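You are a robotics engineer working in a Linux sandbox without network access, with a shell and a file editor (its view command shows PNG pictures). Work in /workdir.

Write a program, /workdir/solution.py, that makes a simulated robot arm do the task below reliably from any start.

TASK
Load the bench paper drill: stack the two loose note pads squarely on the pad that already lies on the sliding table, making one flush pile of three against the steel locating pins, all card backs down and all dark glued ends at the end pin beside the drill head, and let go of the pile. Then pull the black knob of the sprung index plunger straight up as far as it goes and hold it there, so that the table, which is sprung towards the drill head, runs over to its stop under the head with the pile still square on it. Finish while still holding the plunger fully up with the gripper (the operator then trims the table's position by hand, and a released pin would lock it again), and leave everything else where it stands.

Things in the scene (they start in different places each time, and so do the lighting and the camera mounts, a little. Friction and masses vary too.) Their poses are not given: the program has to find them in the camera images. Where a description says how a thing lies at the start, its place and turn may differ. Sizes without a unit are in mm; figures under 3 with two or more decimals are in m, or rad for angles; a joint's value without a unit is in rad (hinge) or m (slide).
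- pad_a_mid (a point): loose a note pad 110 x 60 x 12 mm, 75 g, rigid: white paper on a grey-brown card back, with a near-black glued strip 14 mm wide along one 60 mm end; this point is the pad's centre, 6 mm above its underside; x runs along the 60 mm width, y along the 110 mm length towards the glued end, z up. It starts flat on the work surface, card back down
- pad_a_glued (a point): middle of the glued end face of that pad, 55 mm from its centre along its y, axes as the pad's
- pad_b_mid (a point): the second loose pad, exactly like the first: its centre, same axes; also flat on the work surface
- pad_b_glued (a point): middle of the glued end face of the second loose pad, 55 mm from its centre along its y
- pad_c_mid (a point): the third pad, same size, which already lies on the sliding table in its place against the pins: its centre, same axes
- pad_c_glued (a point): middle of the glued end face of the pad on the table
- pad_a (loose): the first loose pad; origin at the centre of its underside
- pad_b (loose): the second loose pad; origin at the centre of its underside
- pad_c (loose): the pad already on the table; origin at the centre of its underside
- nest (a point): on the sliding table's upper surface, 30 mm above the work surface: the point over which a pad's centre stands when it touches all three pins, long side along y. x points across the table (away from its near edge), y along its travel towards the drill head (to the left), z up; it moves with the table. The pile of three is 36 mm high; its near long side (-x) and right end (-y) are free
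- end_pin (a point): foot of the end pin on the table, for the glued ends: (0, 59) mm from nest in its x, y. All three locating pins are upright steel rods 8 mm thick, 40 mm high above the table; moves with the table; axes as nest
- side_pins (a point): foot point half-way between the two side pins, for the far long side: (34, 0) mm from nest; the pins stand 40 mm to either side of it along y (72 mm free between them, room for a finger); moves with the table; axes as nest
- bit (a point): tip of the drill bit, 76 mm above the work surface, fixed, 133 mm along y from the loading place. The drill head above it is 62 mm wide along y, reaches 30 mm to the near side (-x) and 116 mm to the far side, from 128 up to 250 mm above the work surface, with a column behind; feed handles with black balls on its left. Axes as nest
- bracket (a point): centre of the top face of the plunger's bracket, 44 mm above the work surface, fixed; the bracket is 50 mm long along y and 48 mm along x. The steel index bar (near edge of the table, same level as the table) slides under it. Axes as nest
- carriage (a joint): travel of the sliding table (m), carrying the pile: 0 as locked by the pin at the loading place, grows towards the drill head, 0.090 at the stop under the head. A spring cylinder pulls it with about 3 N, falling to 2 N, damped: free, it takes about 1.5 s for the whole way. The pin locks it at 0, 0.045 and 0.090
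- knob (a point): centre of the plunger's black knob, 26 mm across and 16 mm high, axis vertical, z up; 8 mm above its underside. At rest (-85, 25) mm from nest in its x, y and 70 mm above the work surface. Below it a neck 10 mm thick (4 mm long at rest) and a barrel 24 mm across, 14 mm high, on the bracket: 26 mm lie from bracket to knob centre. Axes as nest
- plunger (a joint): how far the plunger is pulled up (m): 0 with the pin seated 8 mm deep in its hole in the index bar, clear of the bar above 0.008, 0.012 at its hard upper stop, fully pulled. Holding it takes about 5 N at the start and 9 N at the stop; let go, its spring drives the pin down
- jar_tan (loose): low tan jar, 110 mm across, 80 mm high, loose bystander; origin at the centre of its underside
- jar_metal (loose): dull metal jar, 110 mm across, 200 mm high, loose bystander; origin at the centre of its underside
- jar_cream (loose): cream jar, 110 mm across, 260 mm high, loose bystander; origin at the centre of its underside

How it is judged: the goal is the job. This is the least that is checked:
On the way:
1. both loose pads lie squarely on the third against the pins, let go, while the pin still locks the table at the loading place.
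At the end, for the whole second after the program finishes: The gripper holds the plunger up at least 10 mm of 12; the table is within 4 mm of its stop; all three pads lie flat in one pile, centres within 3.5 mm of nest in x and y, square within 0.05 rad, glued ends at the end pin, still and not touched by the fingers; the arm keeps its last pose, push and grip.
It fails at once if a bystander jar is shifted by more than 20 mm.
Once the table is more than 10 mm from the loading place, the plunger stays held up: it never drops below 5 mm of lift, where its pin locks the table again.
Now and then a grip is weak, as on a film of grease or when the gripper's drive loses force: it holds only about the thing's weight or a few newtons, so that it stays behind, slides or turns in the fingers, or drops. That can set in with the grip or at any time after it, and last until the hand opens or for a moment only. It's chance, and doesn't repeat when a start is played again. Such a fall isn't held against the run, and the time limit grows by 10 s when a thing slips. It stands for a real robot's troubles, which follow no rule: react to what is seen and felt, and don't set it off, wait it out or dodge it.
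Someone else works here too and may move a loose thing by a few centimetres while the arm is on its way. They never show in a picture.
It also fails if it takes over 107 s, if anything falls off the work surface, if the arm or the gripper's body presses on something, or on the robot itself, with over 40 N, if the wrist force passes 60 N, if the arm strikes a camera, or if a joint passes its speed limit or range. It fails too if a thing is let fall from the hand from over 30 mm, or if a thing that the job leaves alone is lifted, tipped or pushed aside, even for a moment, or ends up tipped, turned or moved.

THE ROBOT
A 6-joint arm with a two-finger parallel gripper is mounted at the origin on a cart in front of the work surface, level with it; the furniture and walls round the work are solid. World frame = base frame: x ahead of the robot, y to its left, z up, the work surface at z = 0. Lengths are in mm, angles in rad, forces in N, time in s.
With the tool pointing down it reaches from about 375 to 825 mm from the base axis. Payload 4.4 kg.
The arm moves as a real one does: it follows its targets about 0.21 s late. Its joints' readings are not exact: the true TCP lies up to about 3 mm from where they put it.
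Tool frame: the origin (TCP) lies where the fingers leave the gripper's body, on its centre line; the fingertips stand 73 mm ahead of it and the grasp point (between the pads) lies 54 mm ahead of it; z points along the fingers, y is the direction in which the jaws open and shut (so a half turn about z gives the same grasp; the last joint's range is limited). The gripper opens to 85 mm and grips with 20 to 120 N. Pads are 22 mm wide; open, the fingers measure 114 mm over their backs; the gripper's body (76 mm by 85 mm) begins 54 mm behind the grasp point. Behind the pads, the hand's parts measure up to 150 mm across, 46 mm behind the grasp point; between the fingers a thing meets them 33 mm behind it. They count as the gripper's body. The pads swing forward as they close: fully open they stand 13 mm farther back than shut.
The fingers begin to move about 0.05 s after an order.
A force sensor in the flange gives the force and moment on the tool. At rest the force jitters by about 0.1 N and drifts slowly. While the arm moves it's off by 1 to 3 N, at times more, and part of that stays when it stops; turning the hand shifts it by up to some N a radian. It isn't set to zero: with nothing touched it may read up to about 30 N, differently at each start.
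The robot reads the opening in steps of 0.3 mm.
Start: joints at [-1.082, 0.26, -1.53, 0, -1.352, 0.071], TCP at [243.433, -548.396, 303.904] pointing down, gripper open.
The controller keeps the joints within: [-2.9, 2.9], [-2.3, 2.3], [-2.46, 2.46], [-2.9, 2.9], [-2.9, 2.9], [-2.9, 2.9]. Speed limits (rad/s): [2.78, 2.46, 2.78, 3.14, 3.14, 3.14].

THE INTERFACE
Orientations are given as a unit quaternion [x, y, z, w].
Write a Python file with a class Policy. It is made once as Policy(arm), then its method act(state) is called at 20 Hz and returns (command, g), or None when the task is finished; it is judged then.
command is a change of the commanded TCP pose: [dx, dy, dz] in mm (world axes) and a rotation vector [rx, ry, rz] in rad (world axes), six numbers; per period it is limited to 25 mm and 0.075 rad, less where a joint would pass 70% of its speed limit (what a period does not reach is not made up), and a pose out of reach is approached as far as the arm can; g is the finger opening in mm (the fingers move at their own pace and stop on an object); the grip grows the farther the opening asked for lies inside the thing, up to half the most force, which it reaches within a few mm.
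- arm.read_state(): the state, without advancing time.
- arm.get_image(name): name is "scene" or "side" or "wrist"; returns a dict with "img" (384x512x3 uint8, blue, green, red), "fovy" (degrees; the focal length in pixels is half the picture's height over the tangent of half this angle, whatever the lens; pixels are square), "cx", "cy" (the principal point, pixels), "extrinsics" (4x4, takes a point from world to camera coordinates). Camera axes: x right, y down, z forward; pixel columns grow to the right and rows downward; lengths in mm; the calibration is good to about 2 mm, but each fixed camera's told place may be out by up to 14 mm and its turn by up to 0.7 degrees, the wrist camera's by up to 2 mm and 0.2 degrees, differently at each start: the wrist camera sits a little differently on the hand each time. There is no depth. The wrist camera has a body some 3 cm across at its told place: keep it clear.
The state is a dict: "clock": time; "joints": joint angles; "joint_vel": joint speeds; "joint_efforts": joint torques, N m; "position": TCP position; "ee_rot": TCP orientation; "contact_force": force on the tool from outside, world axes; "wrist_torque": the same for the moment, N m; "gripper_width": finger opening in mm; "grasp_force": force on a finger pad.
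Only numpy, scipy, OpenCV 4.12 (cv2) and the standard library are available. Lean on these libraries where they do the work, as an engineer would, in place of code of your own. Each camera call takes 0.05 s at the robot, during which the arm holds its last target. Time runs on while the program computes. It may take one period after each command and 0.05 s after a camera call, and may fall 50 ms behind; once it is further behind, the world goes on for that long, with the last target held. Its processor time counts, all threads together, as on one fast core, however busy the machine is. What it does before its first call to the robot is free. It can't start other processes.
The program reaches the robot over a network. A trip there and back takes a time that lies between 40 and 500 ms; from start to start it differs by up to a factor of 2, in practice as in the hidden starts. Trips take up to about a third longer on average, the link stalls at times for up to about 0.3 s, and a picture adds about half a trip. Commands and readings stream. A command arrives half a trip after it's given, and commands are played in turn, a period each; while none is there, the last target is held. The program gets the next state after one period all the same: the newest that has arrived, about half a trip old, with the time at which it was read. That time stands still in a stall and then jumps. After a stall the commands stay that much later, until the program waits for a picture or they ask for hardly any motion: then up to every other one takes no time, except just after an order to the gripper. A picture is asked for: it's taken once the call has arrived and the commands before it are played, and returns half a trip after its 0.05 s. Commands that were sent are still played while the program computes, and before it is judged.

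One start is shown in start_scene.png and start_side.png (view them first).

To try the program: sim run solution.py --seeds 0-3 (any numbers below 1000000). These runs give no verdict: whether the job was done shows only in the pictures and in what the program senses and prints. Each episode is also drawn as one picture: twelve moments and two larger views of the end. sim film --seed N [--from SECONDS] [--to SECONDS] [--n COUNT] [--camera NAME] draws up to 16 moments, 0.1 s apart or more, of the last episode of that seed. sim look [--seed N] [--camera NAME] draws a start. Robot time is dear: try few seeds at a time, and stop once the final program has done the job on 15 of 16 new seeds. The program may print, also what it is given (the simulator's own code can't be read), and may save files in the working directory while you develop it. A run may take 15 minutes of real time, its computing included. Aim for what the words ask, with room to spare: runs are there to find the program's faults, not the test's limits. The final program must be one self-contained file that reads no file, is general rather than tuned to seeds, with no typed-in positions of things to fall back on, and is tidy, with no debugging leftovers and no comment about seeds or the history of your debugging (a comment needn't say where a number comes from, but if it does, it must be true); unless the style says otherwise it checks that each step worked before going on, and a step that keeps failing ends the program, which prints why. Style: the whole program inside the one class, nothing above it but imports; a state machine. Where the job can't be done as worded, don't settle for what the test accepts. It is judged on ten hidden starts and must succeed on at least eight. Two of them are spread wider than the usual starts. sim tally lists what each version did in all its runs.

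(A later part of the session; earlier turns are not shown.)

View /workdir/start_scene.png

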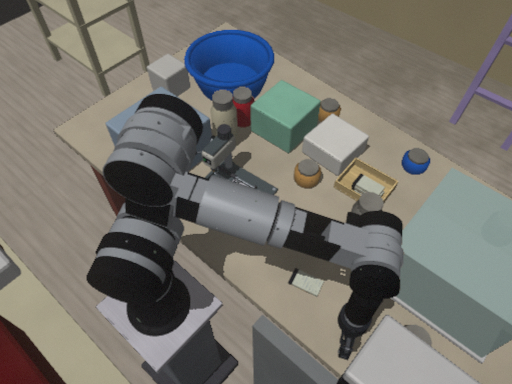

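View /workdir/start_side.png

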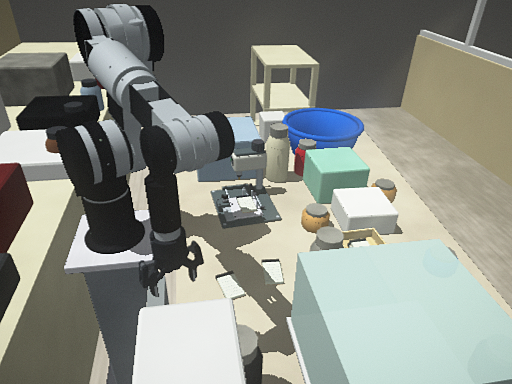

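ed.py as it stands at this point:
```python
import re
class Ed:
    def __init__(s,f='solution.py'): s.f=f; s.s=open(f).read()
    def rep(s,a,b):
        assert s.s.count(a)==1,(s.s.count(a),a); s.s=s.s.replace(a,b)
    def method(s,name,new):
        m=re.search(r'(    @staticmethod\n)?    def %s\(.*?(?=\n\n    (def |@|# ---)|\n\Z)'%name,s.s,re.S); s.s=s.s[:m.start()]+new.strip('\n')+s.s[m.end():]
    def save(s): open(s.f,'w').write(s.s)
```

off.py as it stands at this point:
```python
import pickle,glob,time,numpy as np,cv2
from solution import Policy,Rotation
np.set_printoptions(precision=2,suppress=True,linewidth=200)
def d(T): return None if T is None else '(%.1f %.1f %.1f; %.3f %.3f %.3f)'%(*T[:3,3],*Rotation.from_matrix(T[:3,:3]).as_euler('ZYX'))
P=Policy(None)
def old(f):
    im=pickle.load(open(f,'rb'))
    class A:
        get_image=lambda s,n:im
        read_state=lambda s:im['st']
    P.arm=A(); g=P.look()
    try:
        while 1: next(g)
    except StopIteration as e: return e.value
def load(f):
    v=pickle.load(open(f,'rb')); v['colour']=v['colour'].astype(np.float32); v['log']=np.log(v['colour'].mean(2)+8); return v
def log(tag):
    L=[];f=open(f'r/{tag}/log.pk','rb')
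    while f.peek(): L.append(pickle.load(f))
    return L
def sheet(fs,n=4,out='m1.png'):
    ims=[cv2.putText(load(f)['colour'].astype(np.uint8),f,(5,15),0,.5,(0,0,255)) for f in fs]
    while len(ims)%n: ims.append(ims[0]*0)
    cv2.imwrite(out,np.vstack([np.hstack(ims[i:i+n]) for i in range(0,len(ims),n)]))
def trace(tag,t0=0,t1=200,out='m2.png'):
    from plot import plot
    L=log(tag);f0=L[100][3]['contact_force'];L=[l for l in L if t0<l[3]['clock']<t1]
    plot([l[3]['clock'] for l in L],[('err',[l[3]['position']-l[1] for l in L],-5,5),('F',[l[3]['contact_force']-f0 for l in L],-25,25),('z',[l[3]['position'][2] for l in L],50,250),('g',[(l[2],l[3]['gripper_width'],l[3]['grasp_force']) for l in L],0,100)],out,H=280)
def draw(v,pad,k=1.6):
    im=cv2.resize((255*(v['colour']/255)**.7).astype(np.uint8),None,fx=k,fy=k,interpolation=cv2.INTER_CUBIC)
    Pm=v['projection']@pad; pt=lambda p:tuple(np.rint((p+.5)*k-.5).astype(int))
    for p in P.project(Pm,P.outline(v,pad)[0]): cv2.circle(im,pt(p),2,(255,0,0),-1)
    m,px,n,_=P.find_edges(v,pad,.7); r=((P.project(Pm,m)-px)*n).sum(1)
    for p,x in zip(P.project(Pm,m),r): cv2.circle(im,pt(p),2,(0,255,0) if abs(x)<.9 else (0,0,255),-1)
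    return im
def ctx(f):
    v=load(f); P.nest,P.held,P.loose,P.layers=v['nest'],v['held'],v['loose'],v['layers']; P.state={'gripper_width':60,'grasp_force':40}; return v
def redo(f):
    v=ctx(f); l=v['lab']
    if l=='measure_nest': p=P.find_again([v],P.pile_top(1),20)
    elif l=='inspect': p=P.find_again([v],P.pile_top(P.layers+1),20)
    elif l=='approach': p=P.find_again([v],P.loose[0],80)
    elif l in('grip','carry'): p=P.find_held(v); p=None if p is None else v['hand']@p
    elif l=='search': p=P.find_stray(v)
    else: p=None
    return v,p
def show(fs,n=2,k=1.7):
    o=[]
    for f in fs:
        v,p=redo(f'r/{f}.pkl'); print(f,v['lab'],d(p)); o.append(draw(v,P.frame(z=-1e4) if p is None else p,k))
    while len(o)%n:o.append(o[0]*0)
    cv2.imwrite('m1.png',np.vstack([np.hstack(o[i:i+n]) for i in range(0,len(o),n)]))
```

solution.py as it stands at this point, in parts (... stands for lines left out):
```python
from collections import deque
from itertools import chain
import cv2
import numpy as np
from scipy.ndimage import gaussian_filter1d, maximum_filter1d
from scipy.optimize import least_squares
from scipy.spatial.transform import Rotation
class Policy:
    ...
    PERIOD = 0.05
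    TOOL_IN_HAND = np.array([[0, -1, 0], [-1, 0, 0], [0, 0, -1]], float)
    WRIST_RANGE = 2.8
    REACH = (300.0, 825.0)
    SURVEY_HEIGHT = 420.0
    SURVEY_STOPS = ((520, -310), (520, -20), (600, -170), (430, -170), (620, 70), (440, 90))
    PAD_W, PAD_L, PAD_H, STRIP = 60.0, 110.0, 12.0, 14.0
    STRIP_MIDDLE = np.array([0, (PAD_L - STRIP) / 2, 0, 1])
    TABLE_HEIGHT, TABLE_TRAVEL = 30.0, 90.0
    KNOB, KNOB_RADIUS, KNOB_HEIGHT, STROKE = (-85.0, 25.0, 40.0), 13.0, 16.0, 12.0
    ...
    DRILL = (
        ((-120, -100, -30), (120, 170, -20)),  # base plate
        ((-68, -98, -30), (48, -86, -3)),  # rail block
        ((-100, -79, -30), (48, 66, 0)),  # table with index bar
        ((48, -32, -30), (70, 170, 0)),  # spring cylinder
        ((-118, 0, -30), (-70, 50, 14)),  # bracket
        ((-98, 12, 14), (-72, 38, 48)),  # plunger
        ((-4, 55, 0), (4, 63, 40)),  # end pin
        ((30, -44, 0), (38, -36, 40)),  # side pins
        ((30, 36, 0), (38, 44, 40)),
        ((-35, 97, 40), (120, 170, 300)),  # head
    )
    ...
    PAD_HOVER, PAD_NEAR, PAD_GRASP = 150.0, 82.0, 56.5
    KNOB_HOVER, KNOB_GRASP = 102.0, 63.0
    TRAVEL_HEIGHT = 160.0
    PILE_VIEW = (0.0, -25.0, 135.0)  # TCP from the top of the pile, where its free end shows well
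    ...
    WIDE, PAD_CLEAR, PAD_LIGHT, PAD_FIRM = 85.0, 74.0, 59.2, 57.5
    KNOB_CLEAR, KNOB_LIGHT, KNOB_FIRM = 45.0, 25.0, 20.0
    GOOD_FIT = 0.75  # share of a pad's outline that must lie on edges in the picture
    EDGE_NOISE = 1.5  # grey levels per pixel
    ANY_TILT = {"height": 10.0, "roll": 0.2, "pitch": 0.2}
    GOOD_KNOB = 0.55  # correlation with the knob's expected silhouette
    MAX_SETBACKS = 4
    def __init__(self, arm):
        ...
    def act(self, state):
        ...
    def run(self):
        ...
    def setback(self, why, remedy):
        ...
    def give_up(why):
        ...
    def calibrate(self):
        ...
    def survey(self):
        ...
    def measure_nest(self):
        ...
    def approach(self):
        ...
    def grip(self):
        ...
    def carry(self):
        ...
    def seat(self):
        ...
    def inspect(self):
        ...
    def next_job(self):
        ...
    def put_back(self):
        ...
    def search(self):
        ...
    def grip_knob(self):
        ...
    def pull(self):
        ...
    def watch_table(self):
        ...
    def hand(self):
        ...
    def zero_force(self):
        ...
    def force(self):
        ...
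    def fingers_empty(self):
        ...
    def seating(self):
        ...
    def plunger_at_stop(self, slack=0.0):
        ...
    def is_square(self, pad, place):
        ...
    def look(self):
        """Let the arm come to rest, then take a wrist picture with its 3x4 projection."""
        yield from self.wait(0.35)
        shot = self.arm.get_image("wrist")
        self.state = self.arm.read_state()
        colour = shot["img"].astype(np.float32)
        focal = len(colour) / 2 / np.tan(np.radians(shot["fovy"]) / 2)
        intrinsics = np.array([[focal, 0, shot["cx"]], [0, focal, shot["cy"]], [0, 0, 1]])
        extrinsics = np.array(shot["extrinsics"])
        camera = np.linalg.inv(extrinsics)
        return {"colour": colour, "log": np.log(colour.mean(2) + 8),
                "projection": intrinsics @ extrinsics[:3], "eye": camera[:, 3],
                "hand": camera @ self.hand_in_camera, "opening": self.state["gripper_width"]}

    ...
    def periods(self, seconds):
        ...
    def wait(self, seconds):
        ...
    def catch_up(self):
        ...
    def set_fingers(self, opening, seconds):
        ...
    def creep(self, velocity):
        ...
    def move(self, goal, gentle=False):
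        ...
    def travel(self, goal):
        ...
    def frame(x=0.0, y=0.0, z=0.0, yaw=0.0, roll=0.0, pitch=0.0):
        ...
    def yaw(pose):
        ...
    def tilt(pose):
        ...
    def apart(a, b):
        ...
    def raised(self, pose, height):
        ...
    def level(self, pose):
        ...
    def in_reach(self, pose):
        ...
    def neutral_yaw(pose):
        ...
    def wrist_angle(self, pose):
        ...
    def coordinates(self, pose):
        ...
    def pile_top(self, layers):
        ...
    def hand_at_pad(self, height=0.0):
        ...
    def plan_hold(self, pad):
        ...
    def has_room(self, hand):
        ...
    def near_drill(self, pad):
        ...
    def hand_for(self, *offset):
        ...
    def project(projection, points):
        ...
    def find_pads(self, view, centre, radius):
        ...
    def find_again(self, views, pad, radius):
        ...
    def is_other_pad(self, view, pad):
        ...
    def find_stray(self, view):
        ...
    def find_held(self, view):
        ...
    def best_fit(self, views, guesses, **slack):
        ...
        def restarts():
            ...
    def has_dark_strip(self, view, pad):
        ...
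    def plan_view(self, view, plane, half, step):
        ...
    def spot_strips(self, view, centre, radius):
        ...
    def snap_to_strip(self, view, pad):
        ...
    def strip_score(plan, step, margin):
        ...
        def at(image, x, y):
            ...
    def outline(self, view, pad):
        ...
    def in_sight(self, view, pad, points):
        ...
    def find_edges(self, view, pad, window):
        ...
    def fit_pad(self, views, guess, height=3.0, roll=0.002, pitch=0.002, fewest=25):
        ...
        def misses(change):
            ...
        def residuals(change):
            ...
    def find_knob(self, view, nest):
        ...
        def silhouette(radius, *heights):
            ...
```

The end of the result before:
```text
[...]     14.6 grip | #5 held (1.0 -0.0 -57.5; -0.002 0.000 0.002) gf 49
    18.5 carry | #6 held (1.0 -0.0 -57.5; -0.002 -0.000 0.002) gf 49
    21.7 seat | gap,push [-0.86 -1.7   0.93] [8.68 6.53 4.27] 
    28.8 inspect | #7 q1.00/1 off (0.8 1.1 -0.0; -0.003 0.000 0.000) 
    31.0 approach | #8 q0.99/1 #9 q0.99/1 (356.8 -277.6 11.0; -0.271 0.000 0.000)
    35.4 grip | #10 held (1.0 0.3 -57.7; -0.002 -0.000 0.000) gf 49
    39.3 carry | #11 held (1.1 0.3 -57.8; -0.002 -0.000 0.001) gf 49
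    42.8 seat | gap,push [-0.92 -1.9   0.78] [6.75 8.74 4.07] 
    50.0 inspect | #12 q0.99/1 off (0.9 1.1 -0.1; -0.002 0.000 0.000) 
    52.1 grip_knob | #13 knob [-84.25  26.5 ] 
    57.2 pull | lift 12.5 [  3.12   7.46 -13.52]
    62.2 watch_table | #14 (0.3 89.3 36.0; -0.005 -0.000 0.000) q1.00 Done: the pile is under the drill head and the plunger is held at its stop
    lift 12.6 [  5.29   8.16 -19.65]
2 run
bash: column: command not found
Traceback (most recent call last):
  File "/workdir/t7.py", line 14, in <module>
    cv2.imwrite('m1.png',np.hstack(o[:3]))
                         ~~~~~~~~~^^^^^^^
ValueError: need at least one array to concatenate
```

```bash
cd /workdir; cat > inj_tail.py <<'E'

_Q=Policy
class Policy(_Q):
    k=0
    def act(s,st):
        r=_Q.act(s,st)
        Y={'r/2097':-150,'r/252':-110,'r/3772':-65,'r/2661':-15,'r/5799':-90,'r/3456':-40}[s.tag]
        if r is not None and s.lab=='carry' and s.k<5 and np.linalg.solve(s.nest,s.target)[1,3]>Y:
            s.k+=1; return r[0],66
        return r
E
cat > inj.sh <<'E'
cat solution.py dbg_tail.py inj_tail.py > inj.py; sim run inj.py --seeds $1 | tee -a inj.log | grep -v drawn
E
bash inj.sh 7-10
```

```text
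seed 7: ran (88.29 s, 6.52 s of it while the program computed)
  peaks (forces smoothed over 0.04 s; joint_speed as a share of its limit): {'wrist_N': 23.91, 'joint_speed': 0.31}
  printed:
    TAG r/2097
    0.0 calibrate | 
    0.4 survey | #0 #1 knob [-84.25  27.5 ] nest (562.9 86.8 30.0; -0.105 0.000 0.000) ['(628.0 -168.5 12.0; -0.293 0.000 0.000)', '(377.1 -265.0 12.0; -0.357 0.000 0.000)']
    7.3 measure_nest | #2 q0.99/1 
    11.2 approach | #3 q1.00/1 #4 q1.00/1 (627.7 -168.4 11.8; -0.294 0.000 0.000)
    15.5 grip | #5 held (0.3 0.2 -58.2; -0.001 0.000 0.001) gf 45
    19.5 carry | #6 22.8 s: the pad fell out of the fingers; trying again
    held (0.3 0.2 -58.2; -0.001 0.000 0.001) gf 0
    22.8 search | #7 q0.83/11 off (-5.4 17.5 -36.5; -0.038 -0.035 0.149) (559.1 104.4 17.7; -0.150 -0.035 0.149)
    24.8 approach | #8 q0.83/6 27.3 s: there is no room for the fingers beside the pad; trying again
    (562.0 98.4 13.9; -0.118 -0.009 0.184)
    27.3 search | #9 q0.81/11 q0.99/2 q0.99/3 #10 q0.75/11 q1.00/2 off (54.3 -160.4 -40.9; -0.051 0.000 0.000) (598.5 -79.1 13.3; -0.163 0.000 0.000)
    32.7 approach | #11 q0.98/1 #12 q0.98/1 (599.7 -79.1 11.9; -0.164 0.000 0.000)
    37.3 grip | #13 held (0.3 0.4 -56.9; -0.002 -0.000 0.002) gf 11
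    41.2 carry | #14 q0.90/15 held (0.3 0.3 -56.8; -0.003 0.000 0.000) gf 11
    44.2 seat | gap,push [-1.18 -2.67  0.34] [ 6.33 -0.14  2.52] 
    52.6 inspect | #15 q1.00/1 off (1.0 0.5 0.1; -0.001 0.000 0.000) 
    54.8 approach | #16 q1.00/1 #17 q0.99/1 (377.4 -266.7 12.3; -0.357 0.000 0.000)
    59.4 grip | #18 held (0.3 0.3 -57.7; -0.002 0.000 0.001) gf 46
    63.4 carry | #19 held (0.3 0.3 -57.7; -0.002 0.000 0.001) gf 46
    67.1 seat | gap,push [-1.35 -1.11  0.96] [9.58 7.55 4.41] 
    73.3 inspect | #20 q0.98/1 off (0.9 0.4 -0.1; -0.002 0.000 0.000) 
    75.4 grip_knob | #21 knob [-84.  26.] 
    80.6 pull | lift 12.5 [  3.67   6.6  -13.93]
    85.6 watch_table | #22 (0.3 89.7 36.0; -0.004 0.000 -0.000) q1.00 Done: the pile is under the drill head and the plunger is held at its stop
    lift 12.6 [  6.14   7.23 -21.2 ]
seed 8: ran (84.65 s, 5.83 s of it while the program computed)
  peaks (forces smoothed over 0.04 s; joint_speed as a share of its limit): {'wrist_N': 24.29, 'joint_speed': 0.31}; upsets: ['pad_a was moved 16 mm at 13.3 s']
  printed:
    TAG r/252
    0.0 calibrate | 
    0.5 survey | #0 #1 knob [-84.25  26.25] nest (528.6 37.0 30.0; 0.102 0.000 0.000) ['(432.8 -173.6 12.0; -0.289 0.000 0.000)', '(583.3 -191.6 12.0; 0.342 0.000 0.000)']
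    7.9 measure_nest | #2 q1.00/1 
    12.1 approach | #3 q1.00/1 #4 q1.00/1 (432.3 -175.1 12.3; -0.287 0.000 0.000)
    16.4 grip | #5 held (0.4 0.3 -57.7; -0.004 -0.000 0.000) gf 46
    20.6 carry | #6 23.9 s: the pad fell out of the fingers; trying again
    held (0.4 0.3 -57.7; -0.004 -0.000 0.000) gf 0
    23.9 search | #7 q1.00/1 q1.00/5 #8 q1.00/2 off (-70.9 -130.2 -24.8; -0.098 -0.010 0.326) (472.4 -99.9 29.4; 0.008 -0.010 0.326)
    29.6 approach | #9 q1.00/2 #10 q0.99/2 (473.8 -100.2 29.4; 0.016 0.010 0.337)
    33.9 grip | #11 held (0.4 0.0 -57.8; -0.003 -0.000 -0.000) gf 46
    38.1 carry | #12 q0.99/11 held (0.2 -2.1 -56.8; 0.004 -0.001 0.031) gf 46
    41.1 seat | gap,push [-0.56  0.38  0.97] [9.48 9.45 5.39] 
    47.6 inspect | #13 q1.00/1 off (0.5 0.8 -0.1; 0.000 0.000 0.000) 
    50.0 approach | #14 q1.00/2 #15 q0.99/1 (591.4 -178.0 11.9; 0.342 0.000 0.000)
    54.4 grip | #16 held (0.4 0.3 -57.6; -0.003 0.000 0.001) gf 46
    58.5 carry | #17 held (0.5 0.3 -57.6; -0.004 0.001 0.002) gf 46
    61.8 seat | gap,push [-0.9  -1.7   0.25] [ 8.09 10.89  4.58] 
    69.3 inspect | #18 q1.00/1 off (0.5 0.7 0.1; -0.000 0.000 0.000) 
    71.6 grip_knob | #19 knob [-84.75  25.75] 
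    77.2 pull | lift 12.5 [  7.98   0.67 -13.91]
    81.7 watch_table | #20 (-0.7 88.6 36.0; -0.002 0.000 0.000) q1.00 Done: the pile is under the drill head and the plunger is held at its stop
    lift 12.5 [ 10.27   0.53 -22.02]
seed 9: ran (80.28 s, 5.04 s of it while the program computed)
  peaks (forces smoothed over 0.04 s; joint_speed as a share of its limit): {'wrist_N': 21.95, 'joint_speed': 0.37}; upsets: ['pad_a was moved 22 mm at 12.8 s']
  printed:
    TAG r/3772
    0.0 calibrate | 
    0.3 survey | #0 #1 knob [-84.75  27.75] nest (507.9 127.7 30.0; 0.113 0.000 0.000) ['(451.1 -212.3 12.0; 0.240 0.000 0.000)', '(571.4 -287.2 12.0; -0.055 0.000 0.000)']
    7.0 measure_nest | #2 q0.96/6 
    10.9 approach | #3 q0.99/1 #4 q1.00/1 (450.2 -212.5 12.2; 0.241 0.000 0.000)
    15.3 grip | #5 held (-1.1 0.4 -57.4; -0.001 0.001 0.000) gf 46
    19.2 carry | #6 22.6 s: the pad fell out of the fingers; trying again
    held (-1.1 0.4 -57.4; -0.001 0.001 0.000) gf 0
    22.6 search | #7 q0.82/10 q0.95/11 off (-35.1 -91.4 -9.7; 0.127 -0.038 0.321) (481.7 33.5 44.2; 0.235 -0.038 0.321)
    24.3 approach | #8 q0.98/2 #9 q0.97/2 (481.8 33.7 43.0; 0.236 -0.036 0.314)
    28.9 grip | #10 held (-1.1 0.2 -57.6; -0.001 -0.000 0.000) gf 46
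    32.9 carry | #11 held (-1.0 0.2 -57.6; -0.002 -0.000 0.000) gf 46
    35.3 seat | gap,push [-0.98 -1.19  0.95] [8.67 6.65 4.31] 
    42.3 inspect | #12 q0.99/1 off (0.5 0.3 0.2; -0.003 0.000 0.000) 
    44.4 approach | #13 q0.97/10 #14 q0.99/1 (552.7 -296.8 11.9; -0.053 0.000 0.000)
    49.2 grip | #15 held (-1.1 0.3 -57.1; -0.002 0.000 0.001) gf 13
    53.0 carry | #16 held (-1.0 0.2 -57.1; -0.004 -0.000 0.001) gf 13
    56.7 seat | gap,push [-0.94 -2.7   0.37] [8.58 1.3  1.56] 
    64.8 inspect | #17 q0.99/1 off (0.7 0.3 0.2; -0.004 0.000 0.000) 
    66.8 grip_knob | #18 knob [-84.75  25.75] 
    72.3 pull | lift 12.4 [  9.15  -3.34 -13.83]
    77.7 watch_table | #19 (0.3 88.8 36.0; -0.009 0.000 0.000) q1.00 Done: the pile is under the drill head and the plunger is held at its stop
    lift 12.5 [ 10.89  -2.8  -19.02]
seed 10: ran (79.5 s, 6.57 s of it while the program computed)
  peaks (forces smoothed over 0.04 s; joint_speed as a share of its limit): {'wrist_N': 22.42, 'joint_speed': 0.38}
  printed:
    TAG r/2661
    0.0 calibrate | 
    0.3 survey | #0 #1 knob [-84.25  27.5 ] nest (537.3 68.3 30.0; -0.143 0.000 0.000) ['(574.0 -169.2 12.0; 0.470 0.000 0.000)', '(357.5 -276.4 12.0; -0.271 0.000 0.000)']
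    7.0 measure_nest | #2 q1.00/1 
    10.9 approach | #3 q0.97/10 #4 q0.99/1 (571.7 -167.8 10.7; 0.471 0.000 0.000)
    15.2 grip | #5 held (1.0 0.0 -57.6; -0.001 0.000 0.002) gf 48
    19.1 carry | #6 22.2 s: the pad fell out of the fingers; trying again
    held (1.0 0.0 -57.6; -0.001 0.000 0.002) gf 0
    22.2 search | #7 q0.76/11 off (-18.2 -2.7 -40.0; 0.026 -0.030 0.175) (518.3 68.7 12.7; -0.117 -0.030 0.175)
    23.9 approach | #8 q0.68/5 q0.70/10 q0.47/6 q0.38/6 q0.70/10 q0.50/6 q0.41/6 q0.88/11 #9 q0.77/6 (521.5 48.1 52.7; -0.092 0.000 0.000)
    29.5 grip | #10 q0.81/14 held (1.0 0.6 -57.5; -0.000 0.000 0.000) gf 49
    33.6 carry | #11 held (1.0 0.7 -57.6; -0.002 -0.000 0.001) gf 49
    35.6 seat | gap,push [-0.72 -1.68  0.36] [3.5  6.87 3.2 ] 
    43.5 inspect | #12 q0.98/1 off (0.8 1.0 0.1; -0.002 0.000 0.000) 
    45.6 approach | #13 q1.00/1 #14 q0.99/1 (356.9 -277.6 10.8; -0.273 0.000 0.000)
    50.1 grip | #15 held (1.0 0.2 -57.5; -0.001 -0.000 0.000) gf 49
    54.0 carry | #16 held (1.0 0.2 -57.5; -0.000 -0.000 0.001) gf 49
    57.5 seat | gap,push [-0.87 -1.73  0.76] [6.43 8.   4.06] 
    64.7 inspect | #17 q0.99/1 off (0.9 1.1 -0.1; -0.003 0.000 0.000) 
    66.8 grip_knob | #18 knob [-84.25  26.5 ] 
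    71.8 pull | lift 12.5 [  3.6    7.45 -13.92]
    76.9 watch_table | #19 (-0.4 89.8 36.0; 0.026 -0.000 0.000) q0.77 Done: the pile is under the drill head and the plunger is held at its stop
    lift 12.5 [  5.42   7.82 -20.9 ]
4 run
```

```bash
cd /workdir; export OMP_NUM_THREADS=1; python3 - <<'E'
from ed import Ed
e=Ed('off.py'); e.rep("    else: p=None","    elif l=='watch_table': p=P.fit_pad([v],P.pile_top(3)@P.frame(y=90),height=.3,fewest=8)[0]\n    else: p=None"); e.save()
from off import *
show(['2097/07','252/07','252/10','3772/09','2661/07','2661/09','2661/10','2661/19','252/12'],3,1.3)
E
```

View /workdir/m1.png

```text
2097/07 search (559.1 104.4 17.7; -0.150 -0.035 0.149)
252/07 search None
252/10 approach (473.8 -100.1 29.4; 0.017 0.012 0.338)
3772/09 approach (481.6 33.8 42.8; 0.238 -0.034 0.314)
2661/07 search (518.3 68.7 12.7; -0.117 -0.030 0.175)
2661/09 approach (521.5 48.1 52.7; -0.091 0.000 0.000)
2661/10 grip (521.7 48.3 70.6; -0.092 -0.001 -0.001)
2661/19 watch_table (549.2 157.7 64.7; -0.118 -0.000 0.000)
252/12 carry (514.3 22.6 103.4; 0.112 0.002 0.033)
```

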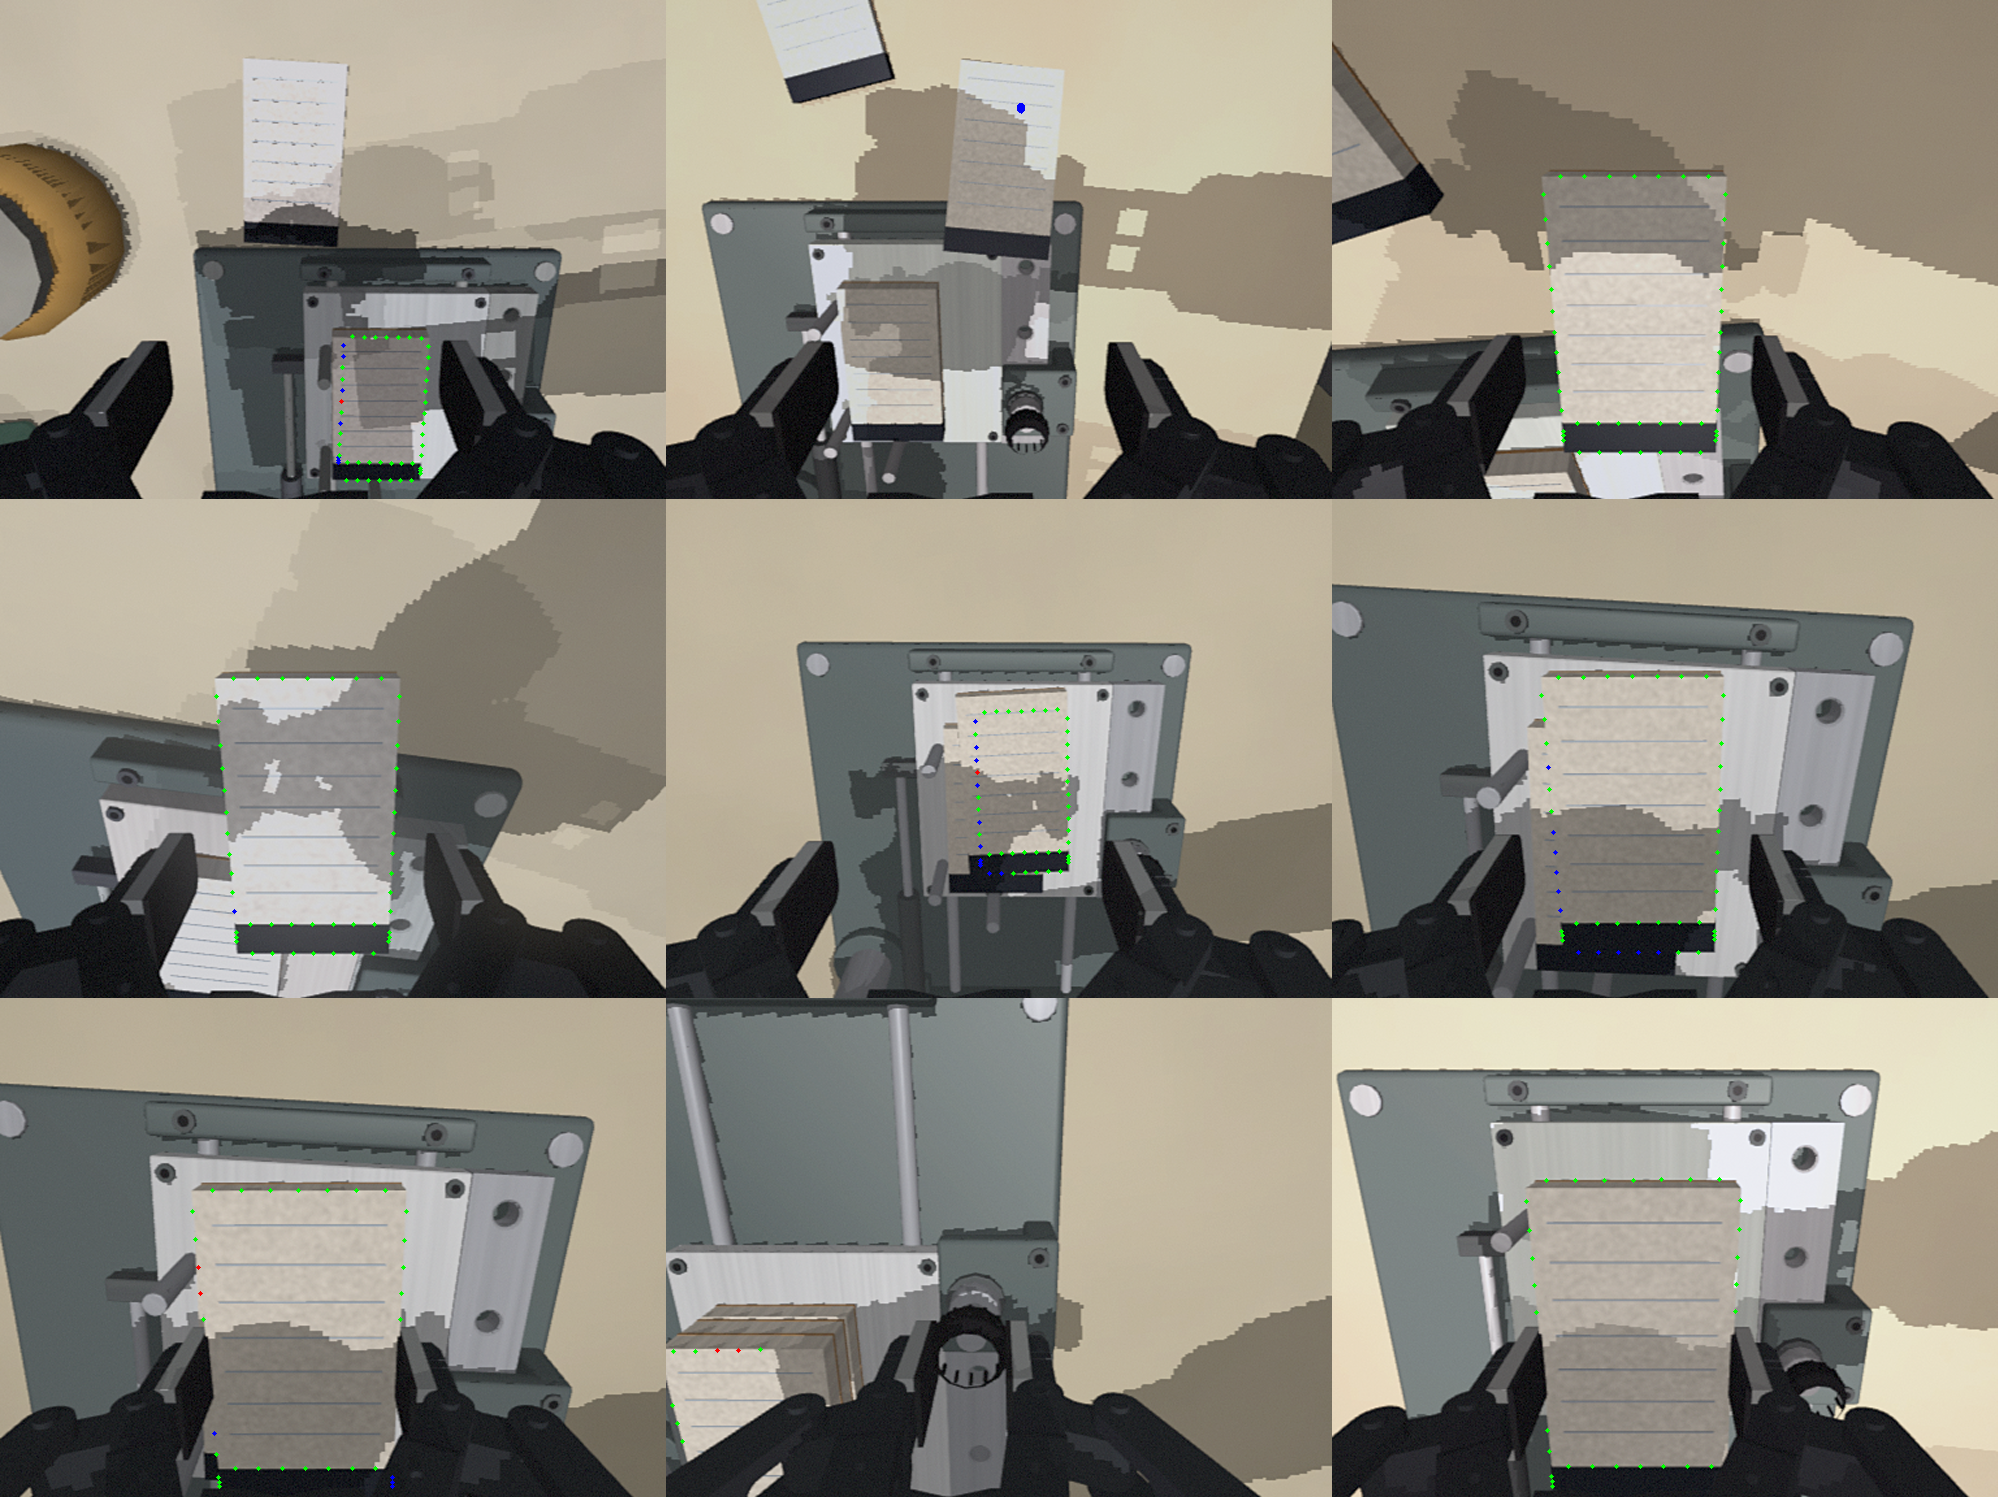

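```bash
cd /workdir; export OMP_NUM_THREADS=1; cat > jar.py <<'E'
from off import *
import sys
o=[]
for f in sorted(glob.glob('r/*/00.pkl')+glob.glob('old/*/00.pkl')):
    v=load(f); lo=load(f.replace('00.pkl','02.pkl'))['loose']
    s=1.1;A=np.array([[0,-s,850],[-s,0,-50],[0,0,0],[0,0,1.]])
    a=cv2.warpPerspective(v['colour'],v['projection']@A,(450,480),flags=cv2.INTER_CUBIC|cv2.WARP_INVERSE_MAP); a=(255*(a.clip(0,255)/255)**.7).astype(np.uint8)
    px=lambda p:(int((-50-p[1])/s),int((850-p[0])/s))
    for x in range(400,900,100):
      for y in range(-500,0,100): cv2.circle(a,px((x,y)),2,(0,0,255),-1)
    for p in lo:
        cv2.circle(a,px(p@[-9,-79,0,1]),14,(255,0,0),2); cv2.line(a,px(p@[-75,0,0,1]),px(p@[75,0,0,1]),(255,0,0),2)
    o.append(cv2.putText(a,f,(5,15),0,.5,(0,255,0)))
while len(o)%4:o.append(o[0]*0)
cv2.imwrite('m1.png',np.vstack([np.hstack(o[i:i+4]) for i in range(0,len(o),4)]))
E
python3 jar.py
```

View /workdir/m1.png

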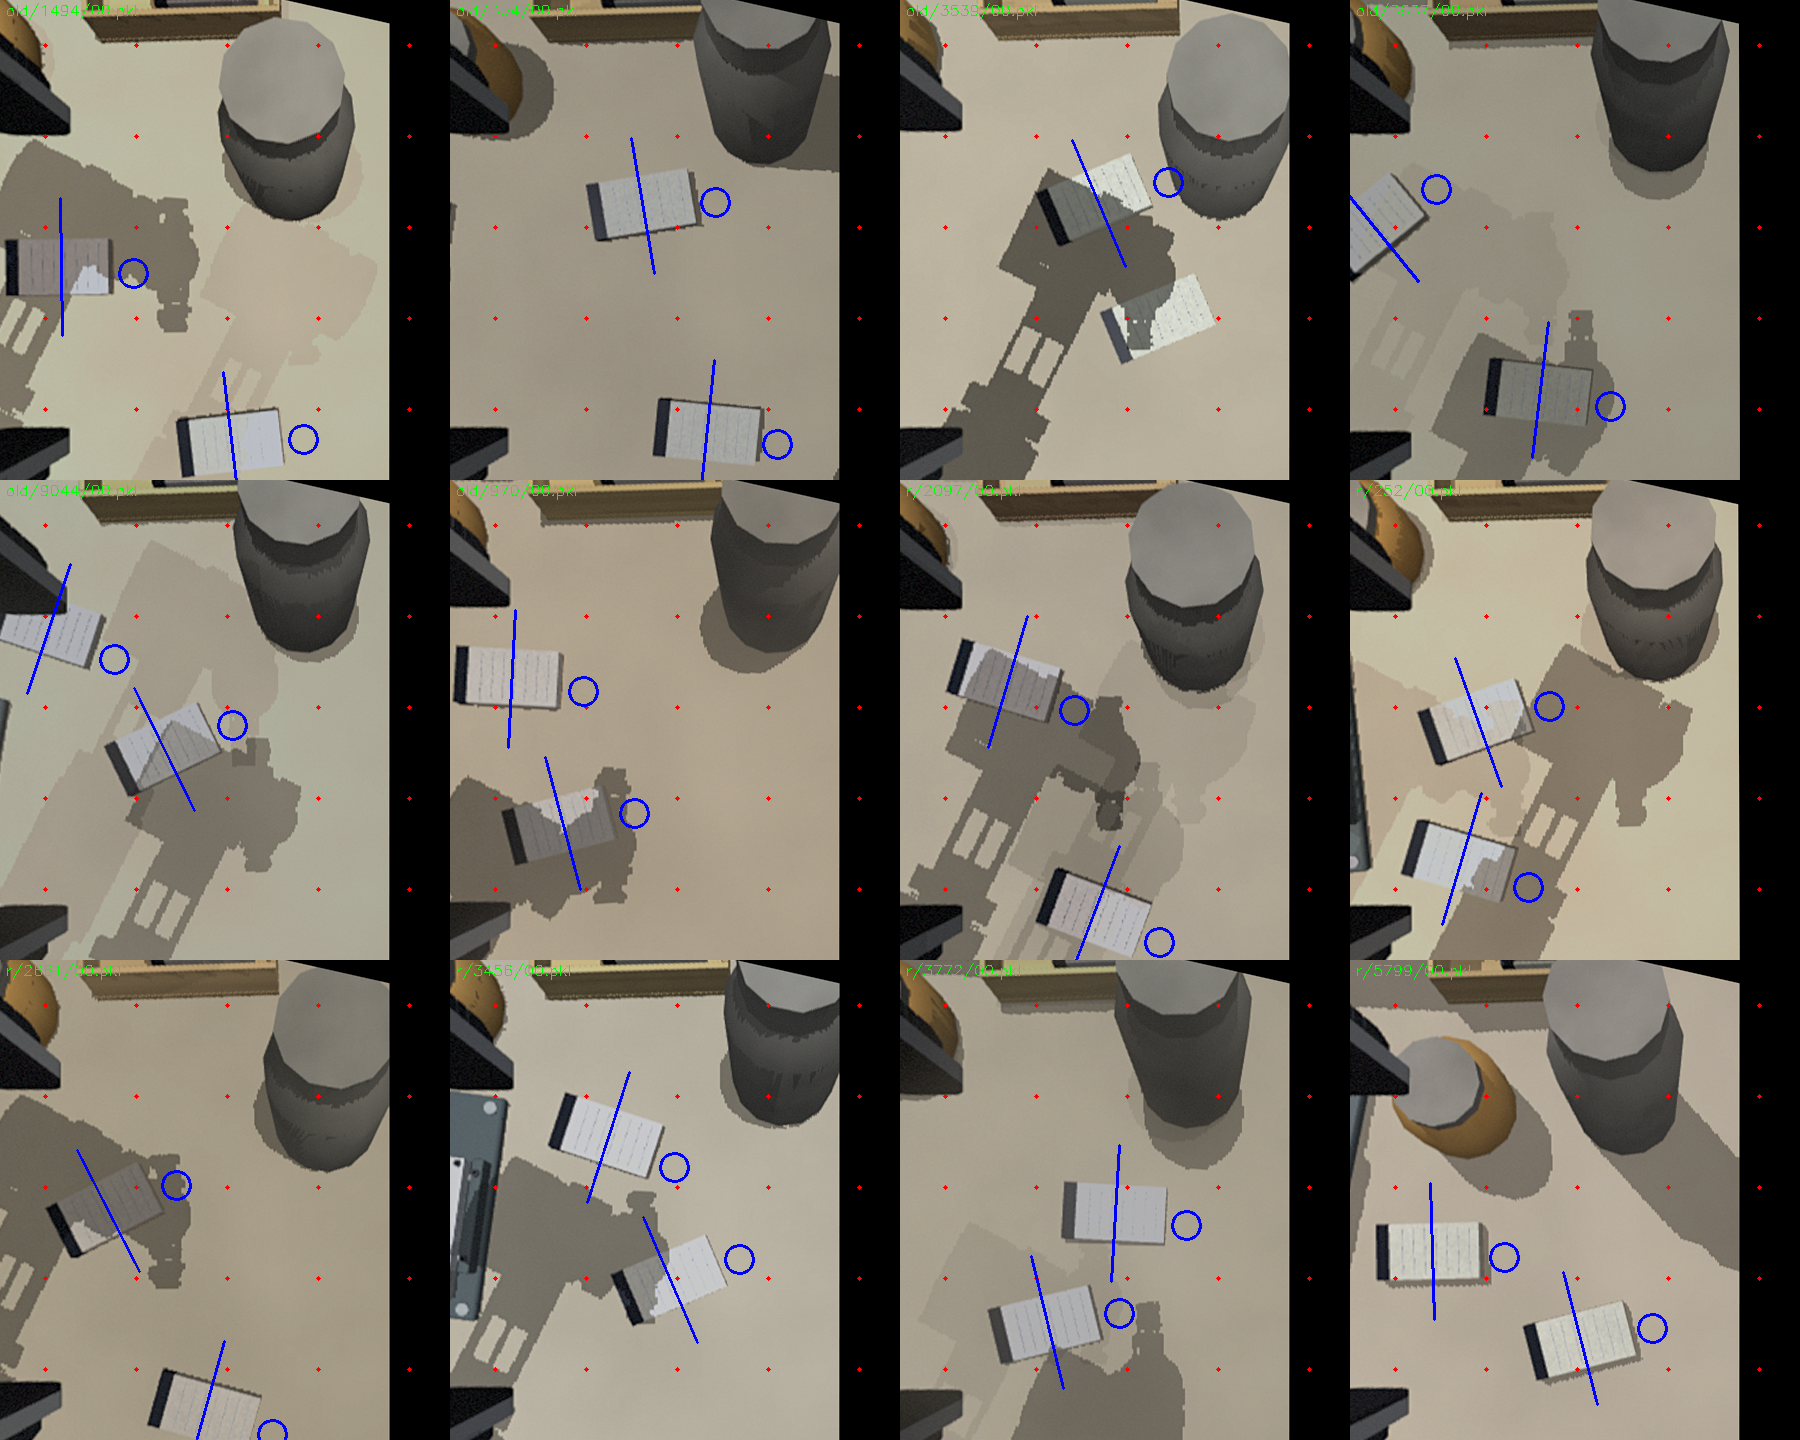

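```bash
cd /workdir; export OMP_NUM_THREADS=1; cat > jar2.py <<'E'
from off import *
def find_jar(self,view):
    step,half=2.0,340
    centre=view['hand'][:2,3]
    y,x=np.mgrid[-30:31,-30:31]*step; r=np.hypot(x,y); turn=np.exp(2j*np.arctan2(y,x))
    def rim(h,rad):
        plan,_=self.plan_view(view,self.frame(*centre,h),half,step)
        plan=cv2.GaussianBlur(plan,(0,0),.8)
        g=cv2.Sobel(plan,-1,1,0)+1j*cv2.Sobel(plan,-1,0,1)
        e=g*g/(np.abs(g)**2+0.2**2)
        ring=np.abs(r-rad)<3; k=ring*turn/ring.sum()
        disc=(r<rad-7)/np.sum(r<rad-7)
        return cv2.filter2D(e.real,-1,k.real)+cv2.filter2D(e.imag,-1,k.imag), cv2.filter2D(np.abs(e),-1,disc)
    out=[]
    for rad in (36,38,40,42,44):
        s,b=rim(200,rad); s=s-.5*b
        _,best,_,c=cv2.minMaxLoc(s); s2=cv2.circle(s.copy(),c,15,0,-1).max()
        out.append((round(best,2),round(float(s2),2),rad,centre+(np.array(c)-len(s)//2)*step))
    return out
o=[]
for f in sorted(glob.glob('r/*/00.pkl')+glob.glob('old/*/00.pkl')):
    v=load(f); r=find_jar(P,v); b=max(r,key=lambda x:x[0]); print(f,[x[0] for x in r],b,'other view',find_jar(P,load(f.replace('00.p','01.p')))[2])
    im=(255*(v['colour']/255)**.7).astype(np.uint8)
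    for rad,z in ((b[2],200),(55,0),(55,150)):
        a=np.linspace(0,6.28,40); cv2.polylines(im,[P.project(v['projection'],np.c_[b[3][0]+rad*np.cos(a),b[3][1]+rad*np.sin(a),a*0+z]).astype(np.int32)],True,(0,0,255))
    o.append(cv2.resize(im[:200,:256],None,fx=1.7,fy=1.7))
cv2.imwrite('m1.png',np.vstack([np.hstack(o[i:i+4]) for i in range(0,len(o),4)]))
E
python3 jar2.py
```

View /workdir/m1.png

```text
old/1494/00.pkl [0.44, 0.64, 0.74, 0.62, 0.58] (0.74, 0.36, 40, array([ 659.22, -372.48])) other view (0.34, 0.29, 40, array([461.77, 132.65]))
old/304/00.pkl [0.49, 0.49, 0.5, 0.47, 0.43] (0.5, 0.33, 40, array([ 719.8 , -392.19])) other view (0.43, 0.28, 40, array([665.89, -86.77]))
old/3539/00.pkl [0.41, 0.56, 0.67, 0.58, 0.43] (0.67, 0.36, 40, array([ 661.21, -402.51])) other view (0.32, 0.29, 40, array([377.78,  44.63]))
old/3637/00.pkl [0.38, 0.42, 0.46, 0.46, 0.41] (0.46, 0.41, 40, array([ 712.1 , -390.69])) other view (0.27, 0.24, 40, array([673.8 , -79.33]))
old/9044/00.pkl [0.43, 0.47, 0.47, 0.43, 0.35] (0.47, 0.35, 38, array([ 709.19, -384.5 ])) other view (0.36, 0.27, 40, array([259.77,  18.64]))
old/970/00.pkl [0.38, 0.37, 0.36, 0.36, 0.36] (0.38, 0.36, 36, array([ 635.87, -400.14])) other view (0.34, 0.27, 40, array([463.95, 157.28]))
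r/2097/00.pkl [0.38, 0.57, 0.64, 0.47, 0.48] (0.64, 0.25, 40, array([ 669.23, -378.49])) other view (0.32, 0.23, 40, array([675.82, -69.35]))
r/252/00.pkl [0.38, 0.46, 0.49, 0.39, 0.35] (0.49, 0.37, 40, array([ 681.52, -386.9 ])) other view (0.35, 0.31, 40, array([673.75, -87.34]))
r/2661/00.pkl [0.41, 0.46, 0.49, 0.39, 0.3] (0.49, 0.33, 40, array([ 668.91, -406.59])) other view (0.26, 0.26, 40, array([379.78, -15.38]))
r/3456/00.pkl [0.41, 0.38, 0.37, 0.36, 0.33] (0.41, 0.35, 36, array([ 451.19, -138.51])) other view (0.25, 0.25, 40, array([465.78, 132.64]))
r/3772/00.pkl [0.44, 0.46, 0.46, 0.45, 0.42] (0.46, 0.41, 38, array([ 713.2 , -368.53])) other view (0.28, 0.25, 40, array([671.78, -75.4 ]))
r/5799/00.pkl [0.41, 0.5, 0.5, 0.41, 0.29] (0.5, 0.39, 38, array([ 685.2 , -354.51])) other view (0.34, 0.33, 40, array([465.7 , 132.67]))
```

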